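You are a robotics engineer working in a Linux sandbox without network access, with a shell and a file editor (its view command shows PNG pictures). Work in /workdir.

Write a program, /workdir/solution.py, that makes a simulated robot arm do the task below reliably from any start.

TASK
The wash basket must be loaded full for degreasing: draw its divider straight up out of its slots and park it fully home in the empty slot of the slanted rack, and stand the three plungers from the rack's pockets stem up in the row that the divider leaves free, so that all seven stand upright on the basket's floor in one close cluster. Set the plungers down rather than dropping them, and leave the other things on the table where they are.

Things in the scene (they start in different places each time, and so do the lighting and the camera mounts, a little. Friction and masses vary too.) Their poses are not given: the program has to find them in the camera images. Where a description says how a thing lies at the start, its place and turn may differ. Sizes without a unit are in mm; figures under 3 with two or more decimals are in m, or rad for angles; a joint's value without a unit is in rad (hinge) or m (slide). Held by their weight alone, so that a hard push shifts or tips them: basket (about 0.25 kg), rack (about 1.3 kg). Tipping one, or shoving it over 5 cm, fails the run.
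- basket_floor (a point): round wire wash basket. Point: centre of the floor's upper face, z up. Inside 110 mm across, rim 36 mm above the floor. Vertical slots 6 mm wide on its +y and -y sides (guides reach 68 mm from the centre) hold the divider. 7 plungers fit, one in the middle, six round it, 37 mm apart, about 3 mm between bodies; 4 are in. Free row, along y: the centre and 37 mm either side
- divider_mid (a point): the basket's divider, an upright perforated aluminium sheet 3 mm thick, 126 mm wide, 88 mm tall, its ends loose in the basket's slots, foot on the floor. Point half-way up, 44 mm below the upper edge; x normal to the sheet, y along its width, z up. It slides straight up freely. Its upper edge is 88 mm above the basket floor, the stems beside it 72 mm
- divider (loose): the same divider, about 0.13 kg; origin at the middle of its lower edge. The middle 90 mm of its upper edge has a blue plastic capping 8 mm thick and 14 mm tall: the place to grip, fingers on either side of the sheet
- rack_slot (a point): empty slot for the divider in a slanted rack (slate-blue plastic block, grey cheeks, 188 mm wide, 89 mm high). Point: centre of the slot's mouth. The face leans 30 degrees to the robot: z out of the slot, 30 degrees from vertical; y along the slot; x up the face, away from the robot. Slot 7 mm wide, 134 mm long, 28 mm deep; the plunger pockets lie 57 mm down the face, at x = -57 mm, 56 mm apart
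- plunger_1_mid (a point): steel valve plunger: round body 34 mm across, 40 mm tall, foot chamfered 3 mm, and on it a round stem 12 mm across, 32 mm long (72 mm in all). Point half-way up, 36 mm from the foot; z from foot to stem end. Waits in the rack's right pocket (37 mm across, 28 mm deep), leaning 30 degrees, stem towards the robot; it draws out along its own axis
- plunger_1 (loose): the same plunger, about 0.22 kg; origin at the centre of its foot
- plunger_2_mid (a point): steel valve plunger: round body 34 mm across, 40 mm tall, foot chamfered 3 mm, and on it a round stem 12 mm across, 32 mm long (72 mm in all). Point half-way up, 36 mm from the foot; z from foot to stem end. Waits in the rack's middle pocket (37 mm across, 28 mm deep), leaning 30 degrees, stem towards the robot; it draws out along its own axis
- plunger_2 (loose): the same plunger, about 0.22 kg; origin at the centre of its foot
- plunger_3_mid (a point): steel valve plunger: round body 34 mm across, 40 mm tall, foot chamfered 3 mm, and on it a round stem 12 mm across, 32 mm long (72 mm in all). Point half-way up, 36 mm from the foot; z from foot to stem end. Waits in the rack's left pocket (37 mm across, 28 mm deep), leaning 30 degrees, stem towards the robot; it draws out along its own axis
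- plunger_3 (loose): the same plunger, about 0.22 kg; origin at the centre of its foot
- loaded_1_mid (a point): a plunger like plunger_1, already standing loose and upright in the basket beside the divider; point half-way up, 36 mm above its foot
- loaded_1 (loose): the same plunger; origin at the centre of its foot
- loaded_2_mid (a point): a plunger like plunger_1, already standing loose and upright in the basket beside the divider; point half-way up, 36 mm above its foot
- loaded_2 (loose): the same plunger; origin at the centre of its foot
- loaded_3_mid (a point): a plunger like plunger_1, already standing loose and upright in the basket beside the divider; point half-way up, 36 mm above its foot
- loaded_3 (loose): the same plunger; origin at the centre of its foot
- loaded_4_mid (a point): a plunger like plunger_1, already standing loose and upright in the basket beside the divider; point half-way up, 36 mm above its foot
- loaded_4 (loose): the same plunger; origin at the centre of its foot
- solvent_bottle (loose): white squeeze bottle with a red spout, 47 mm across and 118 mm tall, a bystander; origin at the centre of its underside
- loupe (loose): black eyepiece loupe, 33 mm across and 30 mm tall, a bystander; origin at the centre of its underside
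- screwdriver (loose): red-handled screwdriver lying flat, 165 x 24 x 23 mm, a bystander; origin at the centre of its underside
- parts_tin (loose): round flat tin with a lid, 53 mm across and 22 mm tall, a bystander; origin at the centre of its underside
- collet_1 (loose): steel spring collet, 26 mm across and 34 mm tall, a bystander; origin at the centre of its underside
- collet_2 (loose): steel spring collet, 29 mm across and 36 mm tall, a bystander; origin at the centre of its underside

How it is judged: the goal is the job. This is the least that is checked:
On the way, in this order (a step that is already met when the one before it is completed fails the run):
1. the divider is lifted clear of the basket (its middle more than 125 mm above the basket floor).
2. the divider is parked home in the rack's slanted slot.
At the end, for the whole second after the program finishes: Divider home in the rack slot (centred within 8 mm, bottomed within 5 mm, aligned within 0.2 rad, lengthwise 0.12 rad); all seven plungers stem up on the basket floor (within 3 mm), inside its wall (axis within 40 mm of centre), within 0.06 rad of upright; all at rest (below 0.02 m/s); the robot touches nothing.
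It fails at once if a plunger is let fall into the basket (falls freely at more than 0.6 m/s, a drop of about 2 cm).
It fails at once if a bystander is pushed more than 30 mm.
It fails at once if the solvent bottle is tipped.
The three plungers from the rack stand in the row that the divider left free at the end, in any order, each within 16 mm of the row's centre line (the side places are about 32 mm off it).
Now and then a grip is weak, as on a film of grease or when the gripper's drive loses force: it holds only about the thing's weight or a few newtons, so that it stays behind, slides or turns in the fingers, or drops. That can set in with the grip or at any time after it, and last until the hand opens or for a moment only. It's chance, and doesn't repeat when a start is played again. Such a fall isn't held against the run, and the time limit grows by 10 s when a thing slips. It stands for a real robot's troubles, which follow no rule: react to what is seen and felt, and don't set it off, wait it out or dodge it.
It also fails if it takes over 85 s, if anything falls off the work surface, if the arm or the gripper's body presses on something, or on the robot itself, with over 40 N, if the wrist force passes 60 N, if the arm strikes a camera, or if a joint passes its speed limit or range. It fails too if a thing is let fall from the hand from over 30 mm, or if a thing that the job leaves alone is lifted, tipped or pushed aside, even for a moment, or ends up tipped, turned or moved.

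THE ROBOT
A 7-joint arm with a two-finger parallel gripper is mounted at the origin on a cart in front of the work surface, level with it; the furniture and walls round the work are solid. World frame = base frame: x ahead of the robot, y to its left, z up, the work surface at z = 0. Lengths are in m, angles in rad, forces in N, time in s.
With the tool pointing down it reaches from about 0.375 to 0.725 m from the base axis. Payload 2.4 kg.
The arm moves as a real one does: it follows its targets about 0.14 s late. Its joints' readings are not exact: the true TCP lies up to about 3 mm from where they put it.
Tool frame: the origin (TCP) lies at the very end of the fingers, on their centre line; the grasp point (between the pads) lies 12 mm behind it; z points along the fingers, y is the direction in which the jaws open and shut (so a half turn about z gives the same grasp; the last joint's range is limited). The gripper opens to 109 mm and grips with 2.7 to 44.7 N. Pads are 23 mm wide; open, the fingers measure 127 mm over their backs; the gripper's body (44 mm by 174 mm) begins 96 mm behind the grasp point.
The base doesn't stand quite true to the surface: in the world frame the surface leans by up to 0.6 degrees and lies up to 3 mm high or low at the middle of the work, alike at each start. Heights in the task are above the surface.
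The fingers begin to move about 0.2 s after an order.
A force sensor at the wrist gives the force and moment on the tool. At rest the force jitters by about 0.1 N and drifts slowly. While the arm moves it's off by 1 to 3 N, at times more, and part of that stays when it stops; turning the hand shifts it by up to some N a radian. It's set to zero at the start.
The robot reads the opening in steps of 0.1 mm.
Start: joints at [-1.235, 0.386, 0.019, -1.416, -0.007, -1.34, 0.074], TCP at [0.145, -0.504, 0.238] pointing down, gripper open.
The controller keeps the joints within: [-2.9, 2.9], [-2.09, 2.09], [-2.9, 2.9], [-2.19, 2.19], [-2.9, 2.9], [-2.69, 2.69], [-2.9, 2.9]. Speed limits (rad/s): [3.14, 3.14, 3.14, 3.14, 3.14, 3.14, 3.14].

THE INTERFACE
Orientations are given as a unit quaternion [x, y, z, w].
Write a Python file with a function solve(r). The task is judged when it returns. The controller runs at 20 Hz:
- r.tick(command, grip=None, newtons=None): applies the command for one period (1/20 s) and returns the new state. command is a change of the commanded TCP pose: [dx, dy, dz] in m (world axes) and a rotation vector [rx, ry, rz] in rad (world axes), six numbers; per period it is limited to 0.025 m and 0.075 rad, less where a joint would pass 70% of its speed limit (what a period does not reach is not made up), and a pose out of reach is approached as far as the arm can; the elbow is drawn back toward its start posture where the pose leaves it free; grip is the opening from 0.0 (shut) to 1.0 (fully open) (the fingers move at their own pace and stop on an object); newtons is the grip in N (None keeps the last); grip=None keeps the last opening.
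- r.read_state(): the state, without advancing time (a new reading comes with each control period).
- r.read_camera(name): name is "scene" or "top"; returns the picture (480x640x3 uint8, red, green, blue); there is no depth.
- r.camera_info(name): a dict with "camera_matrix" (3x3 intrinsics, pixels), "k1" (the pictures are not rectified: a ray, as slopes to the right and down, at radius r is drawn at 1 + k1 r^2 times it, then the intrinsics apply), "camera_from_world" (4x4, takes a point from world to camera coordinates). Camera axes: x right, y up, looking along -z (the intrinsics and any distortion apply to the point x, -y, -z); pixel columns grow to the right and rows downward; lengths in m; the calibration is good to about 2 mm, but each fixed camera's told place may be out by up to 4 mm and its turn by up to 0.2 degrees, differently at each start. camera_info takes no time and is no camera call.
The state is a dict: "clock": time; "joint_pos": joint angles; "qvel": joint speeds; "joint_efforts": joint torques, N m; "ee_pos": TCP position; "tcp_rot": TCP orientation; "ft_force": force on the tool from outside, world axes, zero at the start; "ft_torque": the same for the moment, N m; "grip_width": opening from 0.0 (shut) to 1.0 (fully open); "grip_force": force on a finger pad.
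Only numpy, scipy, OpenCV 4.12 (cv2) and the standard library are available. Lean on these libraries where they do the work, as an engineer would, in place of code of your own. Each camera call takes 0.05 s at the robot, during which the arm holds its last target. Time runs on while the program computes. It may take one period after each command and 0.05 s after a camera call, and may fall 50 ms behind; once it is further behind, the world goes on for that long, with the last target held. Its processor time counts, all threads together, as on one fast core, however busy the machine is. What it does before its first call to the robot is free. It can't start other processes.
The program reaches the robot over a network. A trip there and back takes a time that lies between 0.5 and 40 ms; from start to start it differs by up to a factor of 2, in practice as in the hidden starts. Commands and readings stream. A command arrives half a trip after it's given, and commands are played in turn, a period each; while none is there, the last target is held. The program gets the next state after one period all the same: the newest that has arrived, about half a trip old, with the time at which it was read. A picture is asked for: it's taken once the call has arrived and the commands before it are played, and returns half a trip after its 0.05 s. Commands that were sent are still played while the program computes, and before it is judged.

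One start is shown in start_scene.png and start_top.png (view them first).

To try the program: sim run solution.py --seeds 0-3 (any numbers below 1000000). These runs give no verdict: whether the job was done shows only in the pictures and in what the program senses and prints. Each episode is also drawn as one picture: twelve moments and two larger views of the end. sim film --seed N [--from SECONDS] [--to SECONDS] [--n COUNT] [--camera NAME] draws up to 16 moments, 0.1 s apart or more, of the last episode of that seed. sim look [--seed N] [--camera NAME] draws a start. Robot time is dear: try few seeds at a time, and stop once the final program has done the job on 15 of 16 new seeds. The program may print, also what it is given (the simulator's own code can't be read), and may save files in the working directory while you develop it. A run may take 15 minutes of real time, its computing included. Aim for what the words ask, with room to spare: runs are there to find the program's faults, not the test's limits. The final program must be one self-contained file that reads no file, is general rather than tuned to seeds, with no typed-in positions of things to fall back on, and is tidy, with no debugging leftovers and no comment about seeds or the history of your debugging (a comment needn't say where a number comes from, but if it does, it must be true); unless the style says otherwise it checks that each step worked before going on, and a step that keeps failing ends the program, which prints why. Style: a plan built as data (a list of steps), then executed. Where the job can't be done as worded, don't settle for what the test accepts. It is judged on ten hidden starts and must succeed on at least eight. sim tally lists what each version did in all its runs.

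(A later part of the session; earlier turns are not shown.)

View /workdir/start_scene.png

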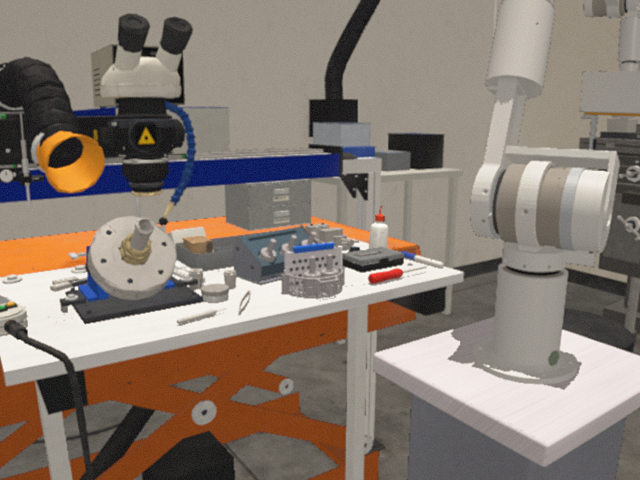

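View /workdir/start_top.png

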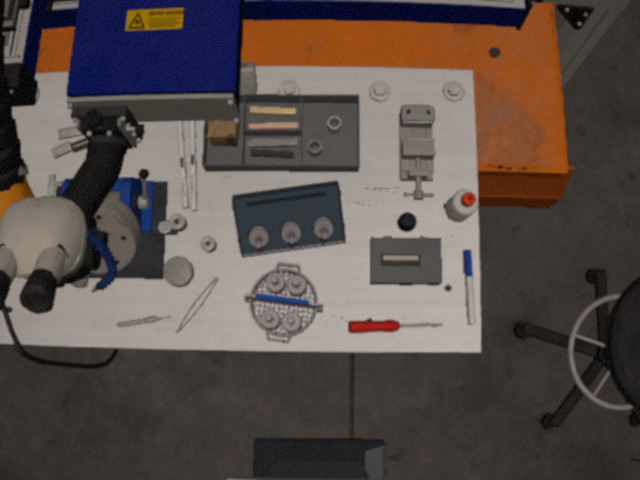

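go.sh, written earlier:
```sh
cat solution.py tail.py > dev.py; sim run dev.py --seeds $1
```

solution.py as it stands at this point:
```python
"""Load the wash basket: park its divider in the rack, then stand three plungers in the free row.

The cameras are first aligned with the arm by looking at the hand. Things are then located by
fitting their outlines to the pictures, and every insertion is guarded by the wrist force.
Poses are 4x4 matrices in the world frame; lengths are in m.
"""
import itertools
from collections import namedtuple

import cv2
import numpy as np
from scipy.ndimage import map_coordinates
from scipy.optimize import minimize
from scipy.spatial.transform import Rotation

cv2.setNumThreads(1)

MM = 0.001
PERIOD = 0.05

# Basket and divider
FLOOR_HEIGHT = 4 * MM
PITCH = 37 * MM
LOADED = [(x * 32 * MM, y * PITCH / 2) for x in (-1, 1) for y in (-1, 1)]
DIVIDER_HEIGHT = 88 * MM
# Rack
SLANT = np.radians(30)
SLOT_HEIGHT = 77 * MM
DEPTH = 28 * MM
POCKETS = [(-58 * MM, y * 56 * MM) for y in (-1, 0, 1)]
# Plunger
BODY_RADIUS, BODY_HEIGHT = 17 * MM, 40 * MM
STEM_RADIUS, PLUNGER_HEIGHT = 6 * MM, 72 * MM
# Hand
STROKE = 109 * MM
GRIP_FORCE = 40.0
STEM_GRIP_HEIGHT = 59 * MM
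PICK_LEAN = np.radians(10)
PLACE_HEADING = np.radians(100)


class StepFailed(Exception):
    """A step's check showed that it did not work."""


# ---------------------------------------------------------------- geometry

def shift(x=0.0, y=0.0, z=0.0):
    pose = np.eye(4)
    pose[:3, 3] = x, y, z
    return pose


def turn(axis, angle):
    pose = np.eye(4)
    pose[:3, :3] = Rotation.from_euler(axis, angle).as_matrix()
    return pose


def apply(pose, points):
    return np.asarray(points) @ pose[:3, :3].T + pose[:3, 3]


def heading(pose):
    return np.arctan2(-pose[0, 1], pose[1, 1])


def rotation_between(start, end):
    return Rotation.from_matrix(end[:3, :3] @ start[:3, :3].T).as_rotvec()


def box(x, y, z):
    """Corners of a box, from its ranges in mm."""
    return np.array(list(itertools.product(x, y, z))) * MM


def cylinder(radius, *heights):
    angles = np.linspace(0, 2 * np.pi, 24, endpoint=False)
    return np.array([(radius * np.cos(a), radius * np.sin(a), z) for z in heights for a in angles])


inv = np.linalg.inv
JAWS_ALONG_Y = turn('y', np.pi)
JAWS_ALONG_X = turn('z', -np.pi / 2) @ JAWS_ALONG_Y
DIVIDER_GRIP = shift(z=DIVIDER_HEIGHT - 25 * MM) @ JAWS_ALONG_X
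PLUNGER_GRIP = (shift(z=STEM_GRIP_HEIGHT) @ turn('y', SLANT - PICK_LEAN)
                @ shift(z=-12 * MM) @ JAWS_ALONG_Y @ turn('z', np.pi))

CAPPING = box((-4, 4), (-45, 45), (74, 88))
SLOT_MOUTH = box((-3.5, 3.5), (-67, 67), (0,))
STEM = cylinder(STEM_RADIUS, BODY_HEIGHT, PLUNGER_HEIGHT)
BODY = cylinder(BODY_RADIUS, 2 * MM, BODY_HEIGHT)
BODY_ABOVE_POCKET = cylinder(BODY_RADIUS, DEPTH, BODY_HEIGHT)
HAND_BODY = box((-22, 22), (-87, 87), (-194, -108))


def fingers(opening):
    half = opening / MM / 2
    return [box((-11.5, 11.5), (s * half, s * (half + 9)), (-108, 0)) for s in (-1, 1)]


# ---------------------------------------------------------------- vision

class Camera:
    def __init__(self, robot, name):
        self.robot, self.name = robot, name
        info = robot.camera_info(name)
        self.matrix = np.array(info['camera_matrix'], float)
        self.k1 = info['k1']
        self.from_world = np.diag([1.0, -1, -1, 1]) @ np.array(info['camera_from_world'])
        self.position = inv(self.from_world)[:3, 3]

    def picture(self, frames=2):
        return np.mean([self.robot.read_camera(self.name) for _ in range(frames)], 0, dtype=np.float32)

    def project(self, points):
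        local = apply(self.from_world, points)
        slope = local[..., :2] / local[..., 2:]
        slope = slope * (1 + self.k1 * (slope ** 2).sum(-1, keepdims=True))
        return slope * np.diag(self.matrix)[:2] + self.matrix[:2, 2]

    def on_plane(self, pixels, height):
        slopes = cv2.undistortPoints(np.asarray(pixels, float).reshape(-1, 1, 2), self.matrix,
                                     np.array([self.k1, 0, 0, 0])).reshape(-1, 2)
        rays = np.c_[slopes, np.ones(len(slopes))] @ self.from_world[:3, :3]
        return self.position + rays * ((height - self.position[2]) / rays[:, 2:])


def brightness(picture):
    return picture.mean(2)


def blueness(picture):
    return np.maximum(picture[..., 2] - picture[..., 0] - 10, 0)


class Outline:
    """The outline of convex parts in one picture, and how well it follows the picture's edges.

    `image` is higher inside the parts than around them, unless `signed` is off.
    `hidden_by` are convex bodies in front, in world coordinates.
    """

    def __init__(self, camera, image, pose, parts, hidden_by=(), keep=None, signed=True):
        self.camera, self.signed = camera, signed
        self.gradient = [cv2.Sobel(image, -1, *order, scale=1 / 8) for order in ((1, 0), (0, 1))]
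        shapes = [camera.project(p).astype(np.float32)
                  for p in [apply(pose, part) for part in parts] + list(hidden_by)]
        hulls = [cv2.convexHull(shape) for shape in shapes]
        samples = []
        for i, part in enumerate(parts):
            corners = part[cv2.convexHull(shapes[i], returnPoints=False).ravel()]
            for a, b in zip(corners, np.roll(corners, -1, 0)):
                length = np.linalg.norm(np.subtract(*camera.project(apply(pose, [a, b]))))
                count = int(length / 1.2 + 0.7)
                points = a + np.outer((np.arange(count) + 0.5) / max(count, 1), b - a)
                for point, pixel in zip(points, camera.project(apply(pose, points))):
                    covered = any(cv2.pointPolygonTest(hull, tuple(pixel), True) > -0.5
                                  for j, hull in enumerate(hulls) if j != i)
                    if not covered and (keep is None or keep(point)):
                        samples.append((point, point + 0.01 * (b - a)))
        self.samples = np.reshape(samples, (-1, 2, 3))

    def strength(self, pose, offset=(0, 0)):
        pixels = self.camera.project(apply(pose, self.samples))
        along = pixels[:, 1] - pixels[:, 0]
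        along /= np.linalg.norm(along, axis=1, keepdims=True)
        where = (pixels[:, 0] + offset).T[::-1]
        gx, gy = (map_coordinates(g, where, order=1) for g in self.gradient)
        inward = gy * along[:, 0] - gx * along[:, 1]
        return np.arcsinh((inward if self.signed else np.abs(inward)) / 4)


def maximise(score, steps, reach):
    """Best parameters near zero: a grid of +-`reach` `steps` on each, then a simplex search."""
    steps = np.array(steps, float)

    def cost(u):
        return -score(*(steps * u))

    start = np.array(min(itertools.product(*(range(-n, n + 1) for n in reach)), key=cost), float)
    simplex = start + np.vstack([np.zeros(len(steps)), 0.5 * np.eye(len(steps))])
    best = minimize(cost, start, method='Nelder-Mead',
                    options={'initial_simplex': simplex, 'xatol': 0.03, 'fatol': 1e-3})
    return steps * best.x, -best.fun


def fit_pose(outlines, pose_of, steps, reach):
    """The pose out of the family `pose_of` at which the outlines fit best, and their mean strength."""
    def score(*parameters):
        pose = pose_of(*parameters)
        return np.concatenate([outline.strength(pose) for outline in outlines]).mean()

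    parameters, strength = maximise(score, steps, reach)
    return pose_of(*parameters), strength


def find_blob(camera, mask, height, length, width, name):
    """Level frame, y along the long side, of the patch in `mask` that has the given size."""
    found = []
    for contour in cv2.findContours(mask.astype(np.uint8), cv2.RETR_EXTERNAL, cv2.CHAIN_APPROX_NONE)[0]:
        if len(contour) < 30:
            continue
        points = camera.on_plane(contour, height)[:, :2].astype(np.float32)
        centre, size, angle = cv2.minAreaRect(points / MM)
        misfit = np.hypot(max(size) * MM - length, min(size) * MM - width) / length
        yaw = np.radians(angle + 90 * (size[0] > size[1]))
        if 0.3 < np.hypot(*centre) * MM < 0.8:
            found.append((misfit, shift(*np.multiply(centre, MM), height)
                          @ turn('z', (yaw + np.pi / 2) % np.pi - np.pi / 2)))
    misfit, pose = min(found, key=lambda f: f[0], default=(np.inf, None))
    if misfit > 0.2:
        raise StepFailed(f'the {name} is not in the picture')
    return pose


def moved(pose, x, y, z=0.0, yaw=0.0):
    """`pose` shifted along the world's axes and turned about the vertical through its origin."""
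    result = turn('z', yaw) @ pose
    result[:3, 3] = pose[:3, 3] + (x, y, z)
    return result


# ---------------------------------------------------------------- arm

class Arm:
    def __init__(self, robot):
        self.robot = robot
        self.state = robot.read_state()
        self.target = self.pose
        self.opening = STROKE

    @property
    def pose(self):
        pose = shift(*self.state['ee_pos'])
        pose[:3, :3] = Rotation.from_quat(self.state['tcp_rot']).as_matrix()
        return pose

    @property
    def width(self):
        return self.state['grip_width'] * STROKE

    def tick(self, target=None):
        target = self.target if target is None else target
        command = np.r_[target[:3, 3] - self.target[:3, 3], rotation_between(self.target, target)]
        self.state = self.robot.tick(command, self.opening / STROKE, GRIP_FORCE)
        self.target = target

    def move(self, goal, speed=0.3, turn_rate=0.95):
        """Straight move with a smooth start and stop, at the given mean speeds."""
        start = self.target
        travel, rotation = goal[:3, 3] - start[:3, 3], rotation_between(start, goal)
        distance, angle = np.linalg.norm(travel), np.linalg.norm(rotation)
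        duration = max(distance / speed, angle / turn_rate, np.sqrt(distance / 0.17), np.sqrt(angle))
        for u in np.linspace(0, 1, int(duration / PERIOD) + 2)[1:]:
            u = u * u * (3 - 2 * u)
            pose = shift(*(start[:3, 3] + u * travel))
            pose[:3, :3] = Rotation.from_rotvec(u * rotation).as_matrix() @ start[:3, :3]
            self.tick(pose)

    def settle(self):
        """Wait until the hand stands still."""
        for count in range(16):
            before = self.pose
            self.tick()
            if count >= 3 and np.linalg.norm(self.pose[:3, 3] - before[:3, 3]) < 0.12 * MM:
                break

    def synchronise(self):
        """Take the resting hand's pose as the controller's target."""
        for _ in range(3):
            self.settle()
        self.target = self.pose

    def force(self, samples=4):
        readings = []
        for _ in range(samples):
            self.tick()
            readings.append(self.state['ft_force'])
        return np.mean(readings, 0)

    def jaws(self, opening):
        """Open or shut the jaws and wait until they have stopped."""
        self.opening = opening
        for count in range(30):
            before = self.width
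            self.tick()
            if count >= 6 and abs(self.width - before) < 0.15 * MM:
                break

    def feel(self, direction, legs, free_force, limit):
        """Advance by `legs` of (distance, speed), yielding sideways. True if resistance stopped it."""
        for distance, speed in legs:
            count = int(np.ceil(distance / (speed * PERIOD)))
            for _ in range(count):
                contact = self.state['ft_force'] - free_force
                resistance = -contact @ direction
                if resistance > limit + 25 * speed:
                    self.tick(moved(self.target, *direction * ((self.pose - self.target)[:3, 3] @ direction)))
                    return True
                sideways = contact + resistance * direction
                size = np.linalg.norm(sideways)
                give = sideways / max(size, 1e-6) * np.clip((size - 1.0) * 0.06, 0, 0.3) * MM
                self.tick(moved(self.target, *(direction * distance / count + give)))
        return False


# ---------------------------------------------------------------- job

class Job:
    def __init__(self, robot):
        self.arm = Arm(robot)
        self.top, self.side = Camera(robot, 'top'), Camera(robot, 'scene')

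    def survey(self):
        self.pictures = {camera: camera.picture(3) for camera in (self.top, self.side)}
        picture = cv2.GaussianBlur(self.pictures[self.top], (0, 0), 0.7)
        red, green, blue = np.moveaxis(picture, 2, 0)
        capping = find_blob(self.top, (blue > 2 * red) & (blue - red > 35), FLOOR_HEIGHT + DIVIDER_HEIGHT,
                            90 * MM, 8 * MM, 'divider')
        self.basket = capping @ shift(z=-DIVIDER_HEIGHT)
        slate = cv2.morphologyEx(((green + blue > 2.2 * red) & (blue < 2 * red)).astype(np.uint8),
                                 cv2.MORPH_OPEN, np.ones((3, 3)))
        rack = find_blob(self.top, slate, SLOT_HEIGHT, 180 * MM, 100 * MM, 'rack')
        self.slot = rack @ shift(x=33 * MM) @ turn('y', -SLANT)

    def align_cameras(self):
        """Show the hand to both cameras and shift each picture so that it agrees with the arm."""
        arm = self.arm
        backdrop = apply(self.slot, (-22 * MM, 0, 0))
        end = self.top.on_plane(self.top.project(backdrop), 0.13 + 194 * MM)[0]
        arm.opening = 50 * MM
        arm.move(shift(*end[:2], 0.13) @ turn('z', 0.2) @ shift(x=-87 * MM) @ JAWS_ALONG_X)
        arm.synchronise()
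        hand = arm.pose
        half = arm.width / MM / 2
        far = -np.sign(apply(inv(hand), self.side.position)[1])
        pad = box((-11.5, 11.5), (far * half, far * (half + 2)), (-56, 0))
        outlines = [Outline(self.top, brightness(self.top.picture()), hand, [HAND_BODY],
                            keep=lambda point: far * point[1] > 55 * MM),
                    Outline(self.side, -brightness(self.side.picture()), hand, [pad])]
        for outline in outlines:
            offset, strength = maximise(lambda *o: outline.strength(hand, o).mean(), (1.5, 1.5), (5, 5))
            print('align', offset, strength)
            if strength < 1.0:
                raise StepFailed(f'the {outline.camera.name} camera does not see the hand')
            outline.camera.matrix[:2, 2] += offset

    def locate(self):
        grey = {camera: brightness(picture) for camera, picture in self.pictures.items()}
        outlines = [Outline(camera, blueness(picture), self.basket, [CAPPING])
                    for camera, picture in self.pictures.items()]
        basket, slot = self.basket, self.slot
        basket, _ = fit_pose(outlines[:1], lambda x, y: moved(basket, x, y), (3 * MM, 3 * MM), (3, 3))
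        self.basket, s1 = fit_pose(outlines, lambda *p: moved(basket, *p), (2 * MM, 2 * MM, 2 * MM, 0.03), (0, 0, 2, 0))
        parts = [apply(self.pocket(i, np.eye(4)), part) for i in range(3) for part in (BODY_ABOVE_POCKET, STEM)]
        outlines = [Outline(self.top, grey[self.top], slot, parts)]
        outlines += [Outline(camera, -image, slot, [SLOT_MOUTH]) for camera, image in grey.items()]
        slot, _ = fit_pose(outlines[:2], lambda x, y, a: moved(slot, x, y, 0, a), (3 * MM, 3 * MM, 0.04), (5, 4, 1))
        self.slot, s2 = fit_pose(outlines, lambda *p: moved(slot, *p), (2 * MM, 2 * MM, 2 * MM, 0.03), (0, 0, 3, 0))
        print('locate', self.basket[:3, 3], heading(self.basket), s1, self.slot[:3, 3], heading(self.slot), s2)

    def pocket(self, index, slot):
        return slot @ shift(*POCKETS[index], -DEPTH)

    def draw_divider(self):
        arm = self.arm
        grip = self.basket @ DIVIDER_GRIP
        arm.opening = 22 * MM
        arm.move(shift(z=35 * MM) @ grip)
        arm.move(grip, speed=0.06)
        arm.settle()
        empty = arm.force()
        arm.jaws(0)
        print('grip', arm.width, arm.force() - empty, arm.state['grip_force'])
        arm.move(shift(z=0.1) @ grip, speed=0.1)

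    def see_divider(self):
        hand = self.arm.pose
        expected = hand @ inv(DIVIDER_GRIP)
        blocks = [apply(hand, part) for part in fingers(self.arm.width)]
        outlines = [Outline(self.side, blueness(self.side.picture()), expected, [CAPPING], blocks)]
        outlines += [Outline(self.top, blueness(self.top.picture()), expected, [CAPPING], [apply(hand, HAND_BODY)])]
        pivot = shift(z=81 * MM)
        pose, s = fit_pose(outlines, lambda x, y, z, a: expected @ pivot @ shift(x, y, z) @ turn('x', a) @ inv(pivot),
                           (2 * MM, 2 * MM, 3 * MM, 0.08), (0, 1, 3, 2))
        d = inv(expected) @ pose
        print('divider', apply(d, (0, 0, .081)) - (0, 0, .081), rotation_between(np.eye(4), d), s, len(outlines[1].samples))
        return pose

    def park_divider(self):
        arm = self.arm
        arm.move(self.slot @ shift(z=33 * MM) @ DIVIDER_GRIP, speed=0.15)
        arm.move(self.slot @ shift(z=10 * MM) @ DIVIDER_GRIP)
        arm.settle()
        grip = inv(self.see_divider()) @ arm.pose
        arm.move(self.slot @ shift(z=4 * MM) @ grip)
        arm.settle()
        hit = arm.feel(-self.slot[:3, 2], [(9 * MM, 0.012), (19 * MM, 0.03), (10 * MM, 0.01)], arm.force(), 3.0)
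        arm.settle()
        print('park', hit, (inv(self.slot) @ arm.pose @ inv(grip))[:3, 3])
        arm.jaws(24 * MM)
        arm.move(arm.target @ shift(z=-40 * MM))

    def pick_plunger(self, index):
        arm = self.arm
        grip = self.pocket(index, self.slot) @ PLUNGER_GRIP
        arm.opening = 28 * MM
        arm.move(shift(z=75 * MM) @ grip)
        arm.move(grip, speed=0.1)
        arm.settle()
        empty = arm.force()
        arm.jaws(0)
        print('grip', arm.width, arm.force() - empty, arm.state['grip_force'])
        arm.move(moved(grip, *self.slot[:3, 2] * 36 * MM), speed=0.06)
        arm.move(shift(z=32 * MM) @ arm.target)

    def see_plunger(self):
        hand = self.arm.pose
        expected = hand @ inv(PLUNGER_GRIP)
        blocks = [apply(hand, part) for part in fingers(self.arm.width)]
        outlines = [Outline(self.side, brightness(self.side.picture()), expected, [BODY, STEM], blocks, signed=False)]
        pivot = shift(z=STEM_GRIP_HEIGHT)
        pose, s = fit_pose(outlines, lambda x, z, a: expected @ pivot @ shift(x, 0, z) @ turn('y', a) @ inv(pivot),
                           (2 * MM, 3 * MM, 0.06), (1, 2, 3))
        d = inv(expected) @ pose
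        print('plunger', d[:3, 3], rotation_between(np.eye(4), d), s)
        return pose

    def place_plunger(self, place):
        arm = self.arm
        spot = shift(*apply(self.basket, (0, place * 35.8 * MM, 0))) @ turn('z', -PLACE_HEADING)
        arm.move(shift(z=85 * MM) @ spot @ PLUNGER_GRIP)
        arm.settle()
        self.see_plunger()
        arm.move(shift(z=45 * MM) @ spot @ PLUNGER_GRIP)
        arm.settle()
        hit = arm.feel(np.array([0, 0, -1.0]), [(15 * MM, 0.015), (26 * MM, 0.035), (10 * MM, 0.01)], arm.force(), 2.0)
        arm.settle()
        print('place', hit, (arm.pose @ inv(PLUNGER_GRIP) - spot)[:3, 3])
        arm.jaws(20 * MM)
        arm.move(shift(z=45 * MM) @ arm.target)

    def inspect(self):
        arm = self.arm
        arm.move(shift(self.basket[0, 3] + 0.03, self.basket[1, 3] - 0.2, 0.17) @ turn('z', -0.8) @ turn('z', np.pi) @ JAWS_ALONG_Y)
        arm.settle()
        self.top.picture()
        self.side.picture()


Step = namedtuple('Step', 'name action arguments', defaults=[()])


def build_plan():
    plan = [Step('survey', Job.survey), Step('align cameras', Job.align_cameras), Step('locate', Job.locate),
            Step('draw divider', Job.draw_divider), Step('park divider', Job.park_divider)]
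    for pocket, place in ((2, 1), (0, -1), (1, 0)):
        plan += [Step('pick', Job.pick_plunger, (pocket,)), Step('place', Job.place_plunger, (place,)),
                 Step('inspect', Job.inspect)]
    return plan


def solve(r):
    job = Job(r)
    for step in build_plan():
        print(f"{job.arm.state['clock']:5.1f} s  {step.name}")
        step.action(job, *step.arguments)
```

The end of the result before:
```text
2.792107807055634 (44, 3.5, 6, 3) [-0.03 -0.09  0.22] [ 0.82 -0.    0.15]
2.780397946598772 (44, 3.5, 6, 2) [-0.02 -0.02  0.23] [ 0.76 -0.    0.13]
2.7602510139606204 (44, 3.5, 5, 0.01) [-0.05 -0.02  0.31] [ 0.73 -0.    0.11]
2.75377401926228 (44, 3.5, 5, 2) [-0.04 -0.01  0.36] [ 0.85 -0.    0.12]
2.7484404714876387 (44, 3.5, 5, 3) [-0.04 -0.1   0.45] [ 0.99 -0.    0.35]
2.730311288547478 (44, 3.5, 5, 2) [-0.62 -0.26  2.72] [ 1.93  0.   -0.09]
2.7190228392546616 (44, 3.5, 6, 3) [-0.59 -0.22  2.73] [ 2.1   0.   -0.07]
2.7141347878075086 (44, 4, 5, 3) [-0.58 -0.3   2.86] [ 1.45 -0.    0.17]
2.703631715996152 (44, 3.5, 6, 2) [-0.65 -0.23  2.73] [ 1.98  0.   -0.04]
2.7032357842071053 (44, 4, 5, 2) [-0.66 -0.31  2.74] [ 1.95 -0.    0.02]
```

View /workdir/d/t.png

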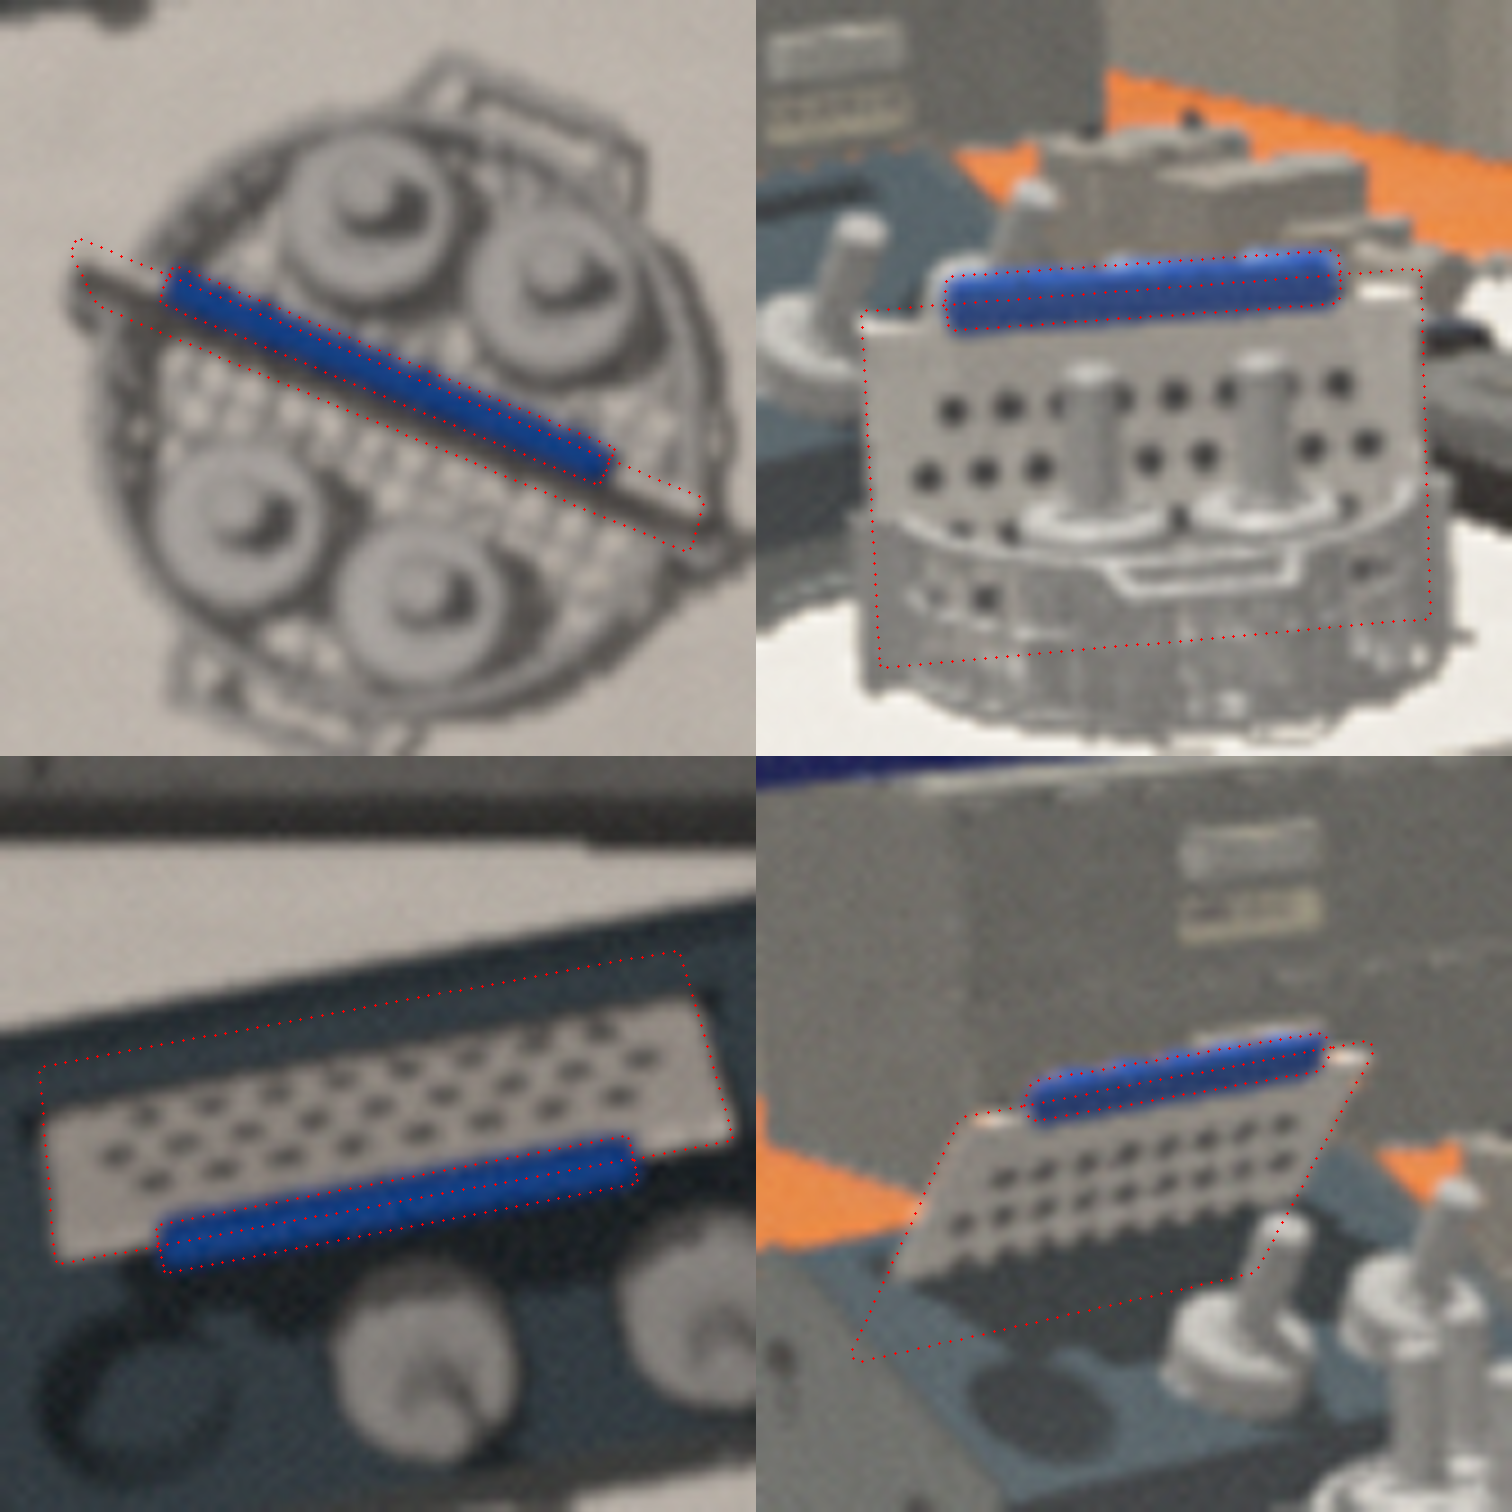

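```bash
cd /workdir; python3 - <<'E'
s=open('solution.py').read()
head=s[:s.index('# ---------------------------------------------------------------- arm')]
head=head.replace("from collections import namedtuple","from collections import Counter, namedtuple")
head=head.replace('''CAPPING = box((-4, 4), (-45, 45), (74, 88))
''','''CAPPING = np.vstack([box((-3.5, 3.5), (-44, 44), (78, 84)), box((-1, 1), (-44, 44), (75, 87))])
SHEET = box((-1.5, 1.5), (-63, 63), (0, 80))
''').replace('''HAND_BODY =''','''PLUNGER_FACES = [cylinder(16 * MM, BODY_HEIGHT), cylinder(STEM_RADIUS, PLUNGER_HEIGHT)]
HAND_BODY =''')
head=head.replace('''class Outline:''','''def change(picture, background):
    """High where `picture` differs from `background`, with edges unbiased by the size of the difference."""
    difference = np.linalg.norm(cv2.GaussianBlur(picture - background, (0, 0), 0.5), axis=2)
    kernel = np.ones((5, 5), np.uint8)
    difference = cv2.morphologyEx(difference, cv2.MORPH_CLOSE, kernel)
    return 100 * np.clip(difference / np.maximum(cv2.dilate(difference, kernel[:3, :3]), 20) * 1.4 - 0.3, 0, 1)


class Outline:''')
head=head.replace('''DIVIDER_HEIGHT = 88 * MM
''','''ROW = [(0, 36.2 * MM), (0, -36.2 * MM), (0, 0)]
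DIVIDER_HEIGHT, CAPPING_HEIGHT = 88 * MM, 81 * MM
''')
head=head.replace('''def heading(pose):''','''def about(height, motion):
    """`motion` carried out about the point at `height` on the z axis."""
    return shift(z=height) @ motion @ shift(z=-height)


def heading(pose):''')
body='''# ---------------------------------------------------------------- arm

class Arm:
    def __init__(self, robot):
        self.robot = robot
        self.state = robot.read_state()
        self.target = self.pose
        self.opening = STROKE
        self.held_width = 0.0

    @property
    def pose(self):
        pose = shift(*self.state['ee_pos'])
        pose[:3, :3] = Rotation.from_quat(self.state['tcp_rot']).as_matrix()
        return pose

    @property
    def width(self):
        return self.state['grip_width'] * STROKE

    def tick(self, target=None):
        target = self.target if target is None else target
        command = np.r_[target[:3, 3] - self.target[:3, 3], rotation_between(self.target, target)]
        self.state = self.robot.tick(command, self.opening / STROKE, GRIP_FORCE)
        self.target = target
        if self.width < 0.5 * self.held_width:
            self.held_width = 0.0
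            raise StepFailed('it slipped out of the fingers')

    def move(self, goal, via=None, speed=0.35, guard=12.0):
        """Move to `goal` with ramped speed; a `via` point bends the path towards itself."""
        start, rest_force = self.target, self.state['ft_force']
        a, c = start[:3, 3], goal[:3, 3]
        b = (a + c) / 2 if via is None else via
        rotation = rotation_between(start, goal)
        distance = np.linalg.norm(b - a) + np.linalg.norm(c - b)
        cruise = max(distance / speed, np.linalg.norm(rotation) / 1.4, np.sqrt(distance / 0.6), PERIOD)
        count = int(np.ceil(cruise / PERIOD))
        rates = np.convolve(np.ones(count), np.ones(min(count, 7)))
        for u in np.cumsum(rates) / rates.sum():
            pose = shift(*((1 - u) ** 2 * a + 2 * u * (1 - u) * b + u ** 2 * c))
            pose[:3, :3] = Rotation.from_rotvec(u * rotation).as_matrix() @ start[:3, :3]
            self.tick(pose)
            if np.linalg.norm(self.state['ft_force'] - rest_force) > guard:
                self.halt()
                raise StepFailed('the hand met an obstacle')

    def halt(self):
        """Give up the way that the hand still lags behind its target."""
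        self.tick(moved(self.target, *np.clip((self.pose - self.target)[:3, 3], -0.014, 0.014)))

    def settle(self):
        """Wait until the hand stands still."""
        for count in range(16):
            before = self.pose
            self.tick()
            if count >= 3 and np.linalg.norm(self.pose[:3, 3] - before[:3, 3]) < 0.12 * MM:
                break

    def synchronise(self):
        """Take the resting hand's pose as the controller's target."""
        for _ in range(3):
            self.settle()
        self.target = self.pose

    def force(self, samples=4):
        readings = []
        for _ in range(samples):
            self.tick()
            readings.append(self.state['ft_force'])
        return np.mean(readings, 0)

    def jaws(self, opening):
        """Open or shut the jaws and wait until they have stopped."""
        self.opening, self.held_width = opening, 0.0
        for count in range(30):
            before = self.width
            self.tick()
            if count >= 6 and abs(self.width - before) < 0.15 * MM:
                break

    def grasp(self, thickness):
        opening = self.opening
        for _ in range(3):
            self.jaws(0)
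            print('grasp', self.width, self.state['grip_force'])
            if abs(self.width - thickness) < 2.5 * MM and self.state['grip_force'] > 0.6 * GRIP_FORCE:
                self.held_width = self.width
                return
            self.jaws(opening)
        raise StepFailed('the jaws got no firm hold')

    def feel(self, direction, distance, speed, free_force, limit):
        """Advance, yielding sideways. Returns the force that stopped the hand, or None."""
        count = int(np.ceil(distance / (speed * PERIOD)))
        for _ in range(count):
            contact = self.state['ft_force'] - free_force
            resistance = -contact @ direction
            if resistance > limit + 25 * speed:
                self.halt()
                contact = self.force(3) - free_force
                if -contact @ direction > 0.6 * limit:
                    return contact
                continue
            sideways = contact + resistance * direction
            size = np.linalg.norm(sideways)
            give = sideways / max(size, 1e-6) * np.clip((size - 1.2) * 0.06, 0, 0.3) * MM
            self.tick(moved(self.target, *(direction * distance / count + give)))
        return None

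    def insert(self, home, axis, depth, search):
        """Lower the held thing along `axis` into an opening `depth` deep, until it stands on the bottom.

        `home` is where the hand should then be. If the thing lands on the opening's edge, it
        is moved the way the edge pushes it, or else by the next of the `search` offsets.
        """
        def height():
            return (self.target - home)[:3, 3] @ axis

        self.move(moved(home, *axis * (depth + 4 * MM)))
        self.settle()
        free_force, search, last_stop = self.force(), list(search), np.inf
        for _ in range(9):
            contact = None
            for end, speed in ((depth - 7 * MM, 0.015), (4 * MM, 0.035), (-8 * MM, 0.01)):
                if contact is None and height() > end:
                    contact = self.feel(-axis, height() - end, speed, free_force, 2.0)
            if contact is None:
                break
            stop = height()
            print('stop', stop, contact, (self.target - home)[:3, 3])
            if stop < 4 * MM or (stop < depth - 10 * MM and abs(stop - last_stop) < 1.5 * MM):
                self.tick(moved(self.target, *axis * 0.5 * MM))
                return
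            last_stop = stop
            push = contact - (contact @ axis) * axis
            if np.linalg.norm(push) > max(1.0, 0.35 * contact @ axis):
                sidestep = push / np.linalg.norm(push) * 1.2 * MM
            elif stop < depth - 10 * MM:
                sidestep = np.zeros(3)
            elif search:
                sidestep = search.pop(0) + stop * axis - (self.target - home)[:3, 3]
            else:
                break
            self.move(moved(self.target, *axis * 3 * MM))
            self.move(moved(self.target, *sidestep))
            self.settle()
            free_force = self.force()
        self.move(moved(self.target, *axis * (depth + 10 * MM - height())), speed=0.1)
        raise StepFailed('it would not go in')


# ---------------------------------------------------------------- job

class Job:
    def __init__(self, robot):
        self.arm = Arm(robot)
        self.top, self.side = Camera(robot, 'top'), Camera(robot, 'scene')
        self.pictures = {}          # the latest pictures without the arm in them
        self.basket = self.slot = self.divider = self.plunger = None
        self.standing = {}          # filled places of the row: where their plungers stand

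    # -- looking

    def photograph(self):
        self.pictures = {camera: camera.picture(3) for camera in (self.top, self.side)}

    def step_aside_and_photograph(self):
        arm = self.arm
        arm.opening = max(arm.opening, 24 * MM)
        aside = shift(self.basket[0, 3] + 0.03, self.basket[1, 3] - 0.19, 0.18) @ turn('z', np.pi) @ JAWS_ALONG_Y
        arm.move(aside, via=np.r_[arm.target[:2, 3], max(0.19, arm.target[2, 3])])
        for _ in range(3):
            arm.tick()
        self.photograph()

    def find_capping(self):
        red, _, blue = np.moveaxis(cv2.GaussianBlur(self.pictures[self.top], (0, 0), 0.7), 2, 0)
        capping = find_blob(self.top, (blue > 2 * red) & (blue - red > 35), FLOOR_HEIGHT + DIVIDER_HEIGHT,
                            90 * MM, 8 * MM, 'divider')
        return capping @ shift(z=-DIVIDER_HEIGHT)

    def survey(self):
        """Find the basket and the rack roughly, by their colours."""
        self.photograph()
        self.basket = self.find_capping()
        red, green, blue = np.moveaxis(cv2.GaussianBlur(self.pictures[self.top], (0, 0), 0.7), 2, 0)
        slate = cv2.morphologyEx(((green + blue > 2.2 * red) & (blue < 2 * red)).astype(np.uint8),
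                                 cv2.MORPH_OPEN, np.ones((3, 3)))
        rack = find_blob(self.top, slate, SLOT_HEIGHT, 180 * MM, 100 * MM, 'rack')
        self.slot = rack @ shift(x=33 * MM) @ turn('y', -SLANT)

    def align_cameras(self):
        """Show the hand to both cameras and shift each picture so that it agrees with the arm."""
        arm = self.arm
        backdrop = apply(self.slot, (-22 * MM, 0, 0))
        end = self.top.on_plane(self.top.project(backdrop), 0.13 + 194 * MM)[0]
        arm.opening = 50 * MM
        arm.move(shift(*end[:2], 0.13) @ turn('z', 0.2) @ shift(x=-87 * MM) @ JAWS_ALONG_X)
        arm.synchronise()
        hand = arm.pose
        half = arm.width / MM / 2
        far = -np.sign(apply(inv(hand), self.side.position)[1])
        pad = box((-11.5, 11.5), (far * half, far * (half + 2)), (-56, 0))
        outlines = [Outline(self.top, brightness(self.top.picture()), hand, [HAND_BODY],
                            keep=lambda point: far * point[1] > 55 * MM),
                    Outline(self.side, -brightness(self.side.picture()), hand, [pad])]
        for outline in outlines:
            offset, strength = maximise(lambda *o: outline.strength(hand, o).mean(), (1.5, 1.5), (5, 5))
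            print('align', offset, strength)
            if strength < 1.0:
                raise StepFailed(f'the {outline.camera.name} camera does not see the hand')
            outline.camera.matrix[:2, 2] += offset

    def locate(self):
        """Fit the divider, the basket and the rack to the pictures of the survey."""
        outlines = [Outline(camera, blueness(picture), self.basket, [CAPPING])
                    for camera, picture in self.pictures.items()]
        rough, _ = fit_pose(outlines[:1], lambda x, y: moved(self.basket, x, y), (3 * MM, 3 * MM), (3, 3))
        self.divider, strength = fit_pose(outlines, lambda *p: moved(rough, *p),
                                          (2 * MM, 2 * MM, 2 * MM, 0.03), (0, 0, 3, 0))
        if strength < 1.2:
            raise StepFailed('the divider is not seen clearly')
        self.basket = self.divider
        self.locate_basket()

        grey = {camera: brightness(picture) for camera, picture in self.pictures.items()}
        plungers = [apply(shift(*pocket, -DEPTH), part) for pocket in POCKETS for part in (BODY_ABOVE_POCKET, STEM)]
        outlines = [Outline(self.top, grey[self.top], self.slot, plungers)]
        outlines += [Outline(camera, -image, self.slot, [SLOT_MOUTH]) for camera, image in grey.items()]
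        rough, _ = fit_pose(outlines[:2], lambda x, y, yaw: moved(self.slot, x, y, 0, yaw),
                            (3 * MM, 3 * MM, 0.04), (5, 4, 1))
        self.slot, s2 = fit_pose(outlines, lambda *p: moved(rough, *p), (2 * MM, 2 * MM, 2 * MM, 0.03), (0, 0, 3, 0))
        print('locate', self.divider[:3, 3], heading(self.divider), strength, self.slot[:3, 3], heading(self.slot), s2)
        if s2 < 1.0:
            raise StepFailed('the rack is not seen clearly')

    def locate_basket(self):
        """Centre the basket's frame on the four plungers that stand in it from the start."""
        grey = brightness(self.pictures[self.top])
        outlines = [Outline(self.top, grey, self.basket, [apply(shift(*spot), face) for spot in LOADED])
                    for face in PLUNGER_FACES]
        pose, strength = fit_pose(outlines, lambda x, y, yaw: moved(self.basket, x, y, 0, yaw),
                                  (2 * MM, 2 * MM, 0.05), (3, 3, 1))
        print('basket', (inv(self.basket) @ pose)[:2, 3], heading(pose) - heading(self.basket), strength)
        if strength < 0.6:
            raise StepFailed('the plungers in the basket are not seen clearly')
        self.basket = pose

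    def look_along_row(self):
        """Find which places of the row hold a plunger: those look like the four loaded ones."""
        scale, half, radius = 0.5 * MM, 130, 30
        grid = (np.moveaxis(np.mgrid[:2 * half + 1, :2 * half + 1], 0, -1) - half) * scale
        pixels = self.top.project(apply(self.basket, np.dstack([grid, np.full(grid.shape[:2], BODY_HEIGHT)])))
        plan_view = cv2.remap(brightness(self.pictures[self.top]), pixels.astype(np.float32), None, cv2.INTER_CUBIC)

        def window(image, spot, size):
            row, column = np.round(np.array(spot) / scale).astype(int) + len(image) // 2
            return image[row - size:row + size + 1, column - size:column + size + 1]

        template = np.mean([window(plan_view, spot, radius) for spot in LOADED], 0)
        disc = cv2.getStructuringElement(cv2.MORPH_ELLIPSE, template.shape)
        likeness = cv2.matchTemplate(plan_view, template, cv2.TM_CCOEFF_NORMED, mask=disc)
        self.standing = {}
        for spot in ROW:
            near = window(likeness, spot, 12)
            found = np.array(spot) + (np.array(np.unravel_index(near.argmax(), near.shape)) - 12) * scale
            print('row', found, near.max())
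            if near.max() > 0.7:
                self.standing[spot] = found

    def plunger_in_rack(self):
        """The pose of the next plunger that waits in a pocket, or None."""
        grey = brightness(self.pictures[self.top])
        for pocket in (POCKETS[2], POCKETS[0], POCKETS[1]):
            seat = self.slot @ shift(*pocket, -DEPTH)
            outline = Outline(self.top, grey, seat, [BODY_ABOVE_POCKET, STEM])
            pose, strength = fit_pose([outline], lambda x, y: seat @ shift(x, y), (1.5 * MM, 1.5 * MM), (2, 2))
            print('pocket', (inv(seat) @ pose)[:2, 3], strength)
            if strength > 1.3:
                return pose
        return None

    def see_held_divider(self):
        hand = self.arm.pose
        expected = hand @ inv(DIVIDER_GRIP)
        side, top = self.side.picture(), self.top.picture()
        in_front = [apply(hand, finger) for finger in fingers(self.arm.width)]
        capping = Outline(self.side, blueness(side), expected, [CAPPING], in_front)
        sheet = [Outline(self.side, brightness(side), expected, [SHEET], keep=lambda point: point[2] < 1 * MM),
                 Outline(self.top, brightness(top), expected, [SHEET], [apply(hand, HAND_BODY)],
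                         keep=lambda point: point[2] < 60 * MM)]
        rough, _ = fit_pose(sheet + [capping], lambda y, z, tilt: expected @ about(
            CAPPING_HEIGHT, shift(0, y, z - 9 * MM) @ turn('x', tilt)), (3 * MM, 3 * MM, 0.06), (1, 4, 5))
        pose, strength = fit_pose(sheet, lambda x, y, z, tilt: rough @ shift(x, y, z) @ turn('x', tilt),
                                  (1.5 * MM, 1.5 * MM, 1.5 * MM, 0.02), (2, 0, 0, 0))
        d = inv(expected) @ pose
        print('divider', d[:3, 3], rotation_between(np.eye(4), d), strength)
        return pose

    def see_held_plunger(self):
        hand = self.arm.pose
        expected = hand @ inv(PLUNGER_GRIP)
        image = change(self.side.picture(3), self.pictures[self.side])
        outlines = [Outline(self.side, image, expected, [BODY], keep=lambda point: point[2] < 37 * MM)]
        pose, strength = fit_pose(outlines, lambda x, z: expected @ shift(x, 0, z), (2 * MM, 2 * MM), (1, 1))
        slipped, s2 = fit_pose(outlines, lambda x, z, tilt: expected @ about(
            STEM_GRIP_HEIGHT, turn('y', tilt) @ shift(x, 0, z - 9 * MM)), (2 * MM, 3 * MM, 0.06), (1, 4, 9))
        d = inv(expected) @ slipped
        print('plunger', (inv(expected) @ pose)[:3, 3], strength, d[:3, 3], rotation_between(np.eye(4), d)[1], s2)
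        return slipped if s2 > strength + 0.4 else pose

    # -- the divider

    def draw_divider(self):
        arm = self.arm
        grip = self.divider @ DIVIDER_GRIP
        arm.opening = 22 * MM
        arm.move(grip @ shift(z=-38 * MM))
        arm.move(grip, speed=0.08, guard=6.0)
        arm.settle()
        arm.grasp(8 * MM)
        arm.move(grip @ shift(z=-0.1), speed=0.12, guard=8.0)

    def park_divider(self):
        arm = self.arm
        above = self.slot @ shift(z=25 * MM) @ DIVIDER_GRIP
        arm.move(above, via=(arm.target + above)[:3, 3] / 2 + (0, 0, 25 * MM), speed=0.2)
        arm.settle()
        grip = inv(self.see_held_divider()) @ arm.pose
        across = self.slot[:3, 0]
        arm.insert(self.slot @ shift(z=-DEPTH) @ grip, self.slot[:3, 2], DEPTH,
                   [across * offset * MM for offset in (2.5, -2.5, 5, -5)])
        arm.jaws(30 * MM)
        arm.move(arm.target @ shift(z=-35 * MM))

    def check_divider(self):
        self.step_aside_and_photograph()
        self.locate_basket()
        for seat in (self.slot @ shift(2 * MM, 0, -DEPTH) @ turn('y', -0.15), self.basket):
            outlines = [Outline(camera, blueness(picture), seat, [CAPPING]) for camera, picture in self.pictures.items()]
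            pose, strength = fit_pose(outlines, lambda lean, y, z, tilt: seat @ shift(0, y, z) @ turn('y', lean) @ turn(
                'x', tilt), (0.04, 3 * MM, 3 * MM, 0.04), (2, 1, 3, 0))
            d = inv(seat) @ pose
            print('parked', d[:3, 3], rotation_between(np.eye(4), d), strength)
            if strength > 1.5:
                self.divider = pose
                if seat is self.basket:
                    raise StepFailed('the divider is still in the basket')
                if d[2, 3] > 4.5 * MM:
                    raise StepFailed('the divider is not home in the slot')
                self.plunger = self.plunger_in_rack()
                return
        raise Hopeless('the divider is neither in the rack nor in the basket')

    # -- the plungers

    def pick_plunger(self):
        arm = self.arm
        if self.plunger is None:
            raise Hopeless('no plunger is left within reach')
        grip = self.plunger @ PLUNGER_GRIP
        arm.opening = 28 * MM
        arm.move(grip @ shift(z=-40 * MM), via=grip[:3, 3] + (0, 0, 0.13))
        arm.move(grip, speed=0.08, guard=6.0)
        arm.settle()
        arm.grasp(2 * STEM_RADIUS)
        arm.move(moved(grip, *self.plunger[:3, 2] * 36 * MM), speed=0.08, guard=8.0)

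    def place_plunger(self):
        arm = self.arm
        place = next(spot for spot in ROW if spot not in self.standing)
        if len(self.standing) == 2 and place == ROW[2]:
            place = np.sum(list(self.standing.values()), 0) / 3
        spot = shift(*apply(self.basket, (*place, 0))) @ turn('z', -PLACE_HEADING)
        above = shift(z=90 * MM) @ spot @ PLUNGER_GRIP
        arm.move(above, via=np.r_[arm.target[:2, 3], above[2, 3] + 40 * MM])
        arm.settle()
        grip = inv(self.see_held_plunger()) @ arm.pose
        arm.move(shift(z=80 * MM) @ spot @ grip)
        arm.insert(spot @ grip, np.array([0, 0, 1.0]), BODY_HEIGHT,
                   [spot[:3, :2] @ offset * MM for offset in ((0, 3.5), (0, -3.5), (3.5, 0), (-3.5, 0))])
        arm.jaws(21 * MM)
        arm.move(shift(z=35 * MM) @ arm.target)

    def check_row(self, count):
        self.step_aside_and_photograph()
        self.locate_basket()
        self.look_along_row()
        self.plunger = self.plunger_in_rack()
        if len(self.standing) < count:
            raise StepFailed(f'{len(self.standing)} plungers stand in the row instead of {count}')


# ---------------------------------------------------------------- plan

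Step = namedtuple('Step', 'name action fallback')


def build_plan():
    """The steps in order. After a failure that leaves the hand empty, the plan goes on at `fallback`."""
    plan = [Step('survey', Job.survey, 'survey'),
            Step('align cameras', Job.align_cameras, 'align cameras'),
            Step('locate', Job.locate, 'locate'),
            Step('draw divider', Job.draw_divider, 'check divider'),
            Step('park divider', Job.park_divider, 'check divider'),
            Step('check divider', Job.check_divider, 'draw divider')]
    for n in (1, 2, 3):
        plan += [Step(f'pick plunger {n}', Job.pick_plunger, f'check plunger {n}'),
                 Step(f'place plunger {n}', Job.place_plunger, f'check plunger {n}'),
                 Step(f'check plunger {n}', partial(Job.check_row, count=n), f'pick plunger {n}')]
    return plan


def solve(r):
    job, plan, failures = Job(r), build_plan(), Counter()
    names = [step.name for step in plan]
    index = 0
    while index < len(plan):
        step = plan[index]
        try:
            step.action(job)
            print(f"{job.arm.state['clock']:5.1f} s  {step.name}: done")
            index += 1
        except StepFailed as reason:
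            print(f"{job.arm.state['clock']:5.1f} s  {step.name}: {reason}")
            failures[step.name] += 1
            if isinstance(reason, Hopeless) or failures[step.name] == ATTEMPTS:
                print(f'Stopped at "{step.name}": {reason}.')
                return
            if not job.arm.held_width:
                index = names.index(step.fallback)
    print('The divider is parked and the basket is full.')
'''
head=head.replace('''

# ---------------------------------------------------------------- geometry''','''

class Hopeless(StepFailed):
    """A failure that trying again will not mend."""


# ---------------------------------------------------------------- geometry''').replace("namedtuple\n","namedtuple\nfrom functools import partial\n",1).replace("PERIOD = 0.05\n","PERIOD = 0.05\nATTEMPTS = 3\n")
open('solution.py','w').write(head+body)
E
sh go.sh 1-2
```

```text
seed 1: ran (60.27 s, 0.82 s of it while the program computed)
  peaks (forces smoothed over 0.04 s; joint_speed as a share of its limit): {'wrist_N': 8.04, 'joint_speed': 0.5}
  printed:
      0.0 s  survey: done
    align [-3.5242  0.5688] 2.85940715282872
    align [-1.5762  0.5947] 2.873371629436073
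      4.3 s  align cameras: done
    basket [0.0002 0.001 ] -0.0033617136372939838 1.031762920527301
    locate [0.4552 0.0637 0.0026] 0.32357681814163636 2.8448321374448233 [0.6084 0.0421 0.0768] -0.16119867480061834 1.9597532049930046
      4.3 s  locate: done
    grasp 0.0077451056014692385 39.99005377292633
      8.0 s  draw divider: done
    divider [-0.0032  0.0019 -0.0079] [ 0.0475 -0.     -0.    ] 1.9936584106783584
    stop 0.023120775690082144 [-4.7014 -0.4106  5.9827] [-0.0112  0.0017  0.0202]
    stop 0.023118746566452967 [-4.7395 -0.3947  6.1886] [-0.0087  0.0022  0.0216]
    stop -0.004582855073861618 [-3.2674 -0.1664  4.047 ] [ 0.0003 -0.0003 -0.0051]
     17.7 s  park divider: done
    basket [ 0.     -0.0003] 0.01091705186588171 0.7031502256938614
    parked [-0.      0.0017  0.0021] [ 0.0168 -0.0092  0.0001] 2.857888035752315
    pocket [-0.0004 -0.0003] 1.9270306834926205
     19.2 s  check divider: done
    grasp 0.011140220385674932 39.977169474586844
     23.4 s  pick plunger 1: done
    plunger [0.0006 0.     0.0042] 2.192844412663315 [-0.0016  0.     -0.0052] 0.0773716837751835 2.482588966565081
    stop 0.002157766424229386 [-0.0532 -0.1858  5.2439] [0.0002 0.     0.0022]
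     30.8 s  place plunger 1: done
    basket [0.0002 0.0006] -0.020287030719652988 0.7392723951244278
    row [-0.0005  0.0362] 0.8824651
    row [-0.001  -0.0317] 0.08053395
    row [-0.006  0.006] -0.00799044
    pocket [-0.0055 -0.0037] 0.010632647558021789
    pocket [-0.0005 -0.    ] 2.1765191016234895
     32.5 s  check plunger 1: done
    grasp 0.011140220385674932 39.97550063766539
     36.4 s  pick plunger 2: done
    plunger [ 0.0003 -0.     -0.001 ] 2.222574380764797 [ 0.0015  0.     -0.0005] -0.055691167807183514 2.236611047595085
    stop -0.0025311956817288678 [-0.027  -0.3889  6.2628] [ 0.0003  0.0001 -0.0025]
     43.9 s  place plunger 2: done
    basket [ 0. -0.] -6.979936078677085e-06 0.8033178723101236
    row [-0.0005  0.0362] 0.8901113
    row [ 0.001  -0.0362] 0.7822947
    row [-0.004  0.006] -0.016865302
    pocket [-0.0052 -0.0048] 0.0398582972730231
    pocket [-0.0067  0.0093] 0.38149213958965283
    pocket [0.0001 0.    ] 1.9241053499300025
     45.6 s  check plunger 2: done
    grasp 0.011140220385674932 39.98151272535324
     49.6 s  pick plunger 3: done
    plunger [-0.      0.      0.0023] 2.1048658182575815 [0.0029 0.     0.003 ] -0.12635629724342798 2.2853785874734194
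    stop 0.000591296703066492 [-0.0638 -0.2813  4.0505] [0.0002 0.     0.0006]
     56.8 s  place plunger 3: done
    basket [ 0.0001 -0.0004] 0.011152456368058283 0.9074518474638804
    row [0.     0.0362] 0.88461643
    row [ 0.0005 -0.0362] 0.7631891
    row [0.001  0.0005] 0.78704333
    pocket [-0.0052 -0.004 ] 0.0005527371926980309
    pocket [-0.007   0.0105] 0.3572464433966418
    pocket [-0.0055 -0.0004] -0.042658430169898356
     58.5 s  check plunger 3: done
    The divider is parked and the basket is full.
    saved d/r_215008365.pkl
seed 2: ran (49.17 s, 0.78 s of it while the program computed)
  peaks (forces smoothed over 0.04 s; joint_speed as a share of its limit): {'wrist_N': 5.9, 'joint_speed': 0.5}
  printed:
      0.0 s  survey: done
    align [-1.1917 -3.6138] 2.892114573210584
    align [-1.4822  1.0783] 2.7954402514045014
      3.8 s  align cameras: done
    basket [-0.0007 -0.0003] -0.0082555578676749 1.3446109661201042
    locate [0.4553 0.083  0.0021] -0.32601407742292465 2.9334919849585854 [0.6288 0.0603 0.0765] 0.07663879686190248 2.026748761796007
      3.8 s  locate: done
    grasp 0.007639008264462809 39.969897866249084
      7.7 s  draw divider: done
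    divider [-0.0019 -0.0003 -0.0091] [ 0.0145 -0.      0.    ] 2.15772079332587
     13.9 s  park divider: it would not go in
    divider [ 0.0007 -0.0002  0.0018] [ 0.0153 -0.     -0.    ] 1.4092915502382923
    stop 0.002992229101516536 [-2.313  -0.5759  3.3016] [-0.0014 -0.0002  0.0026]
     19.2 s  park divider: done
    basket [0.0001 0.    ] 0.001625149017655425 1.3191426671186943
    parked [-0.      0.0011  0.0024] [ 0.0061 -0.0044  0.    ] 2.7837187962840453
    pocket [-0.0005  0.0002] 2.2565017307186817
     20.9 s  check divider: done
    grasp 0.011140220385674932 39.992335606366396
     25.1 s  pick plunger 1: done
    plunger [ 0.0008  0.     -0.    ] 2.656348363860159 [0.0018 0.     0.0002] -0.05386874303908351 2.6977739846152553
    stop -0.001229417985519482 [-0.4372 -0.3861  5.2987] [ 0.0001  0.0001 -0.0012]
     32.4 s  place plunger 1: done
    basket [0.0002 0.0001] -0.000785125967459166 1.422843779571122
    row [-0.002   0.0367] 0.9750034
    row [ 0.     -0.0422] -0.048322976
    row [0.0015 0.0015] -0.08609173
    pocket [-0.0081 -0.0176] 0.4724458493609422
    pocket [0.0002 0.0017] 1.298703835722943
    pocket [0.0003 0.0001] 2.105851290202096
     34.1 s  check plunger 1: done
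    grasp 0.011140220385674932 39.995264508761466
     38.4 s  pick plunger 2: done
    plunger [-0.0005 -0.     -0.0004] 2.355766954599691 [-0.0031 -0.     -0.0009] 0.11500323923992567 2.4577339473262536
    stop 0.0010808879776783784 [-0.4323 -0.3385  4.5809] [0.0001 0.0002 0.0011]
     45.7 s  place plunger 2: done
    basket [-0.     -0.0001] 0.00019248304772351288 1.4469218081255375
    row [-0.002   0.0367] 0.97421014
    row [-0.001  -0.0362] 0.98517126
    row [0.0015 0.002 ] -0.08754654
    pocket [-0.0094  0.0019] -0.12006338030071106
    pocket [0.0002 0.0017] 1.2215322083108129
    pocket [ 0.0041 -0.0189] 0.24953771211558418
     47.4 s  check plunger 2: done
     47.4 s  pick plunger 3: no plunger is left within reach
    Stopped at "pick plunger 3": no plunger is left within reach.
    saved d/r_215029365.pkl
seed 1 drawn, picture: /workdir/pics/film_12_1.png
seed 2 drawn, picture: /workdir/pics/film_12_2.png
2 run
```

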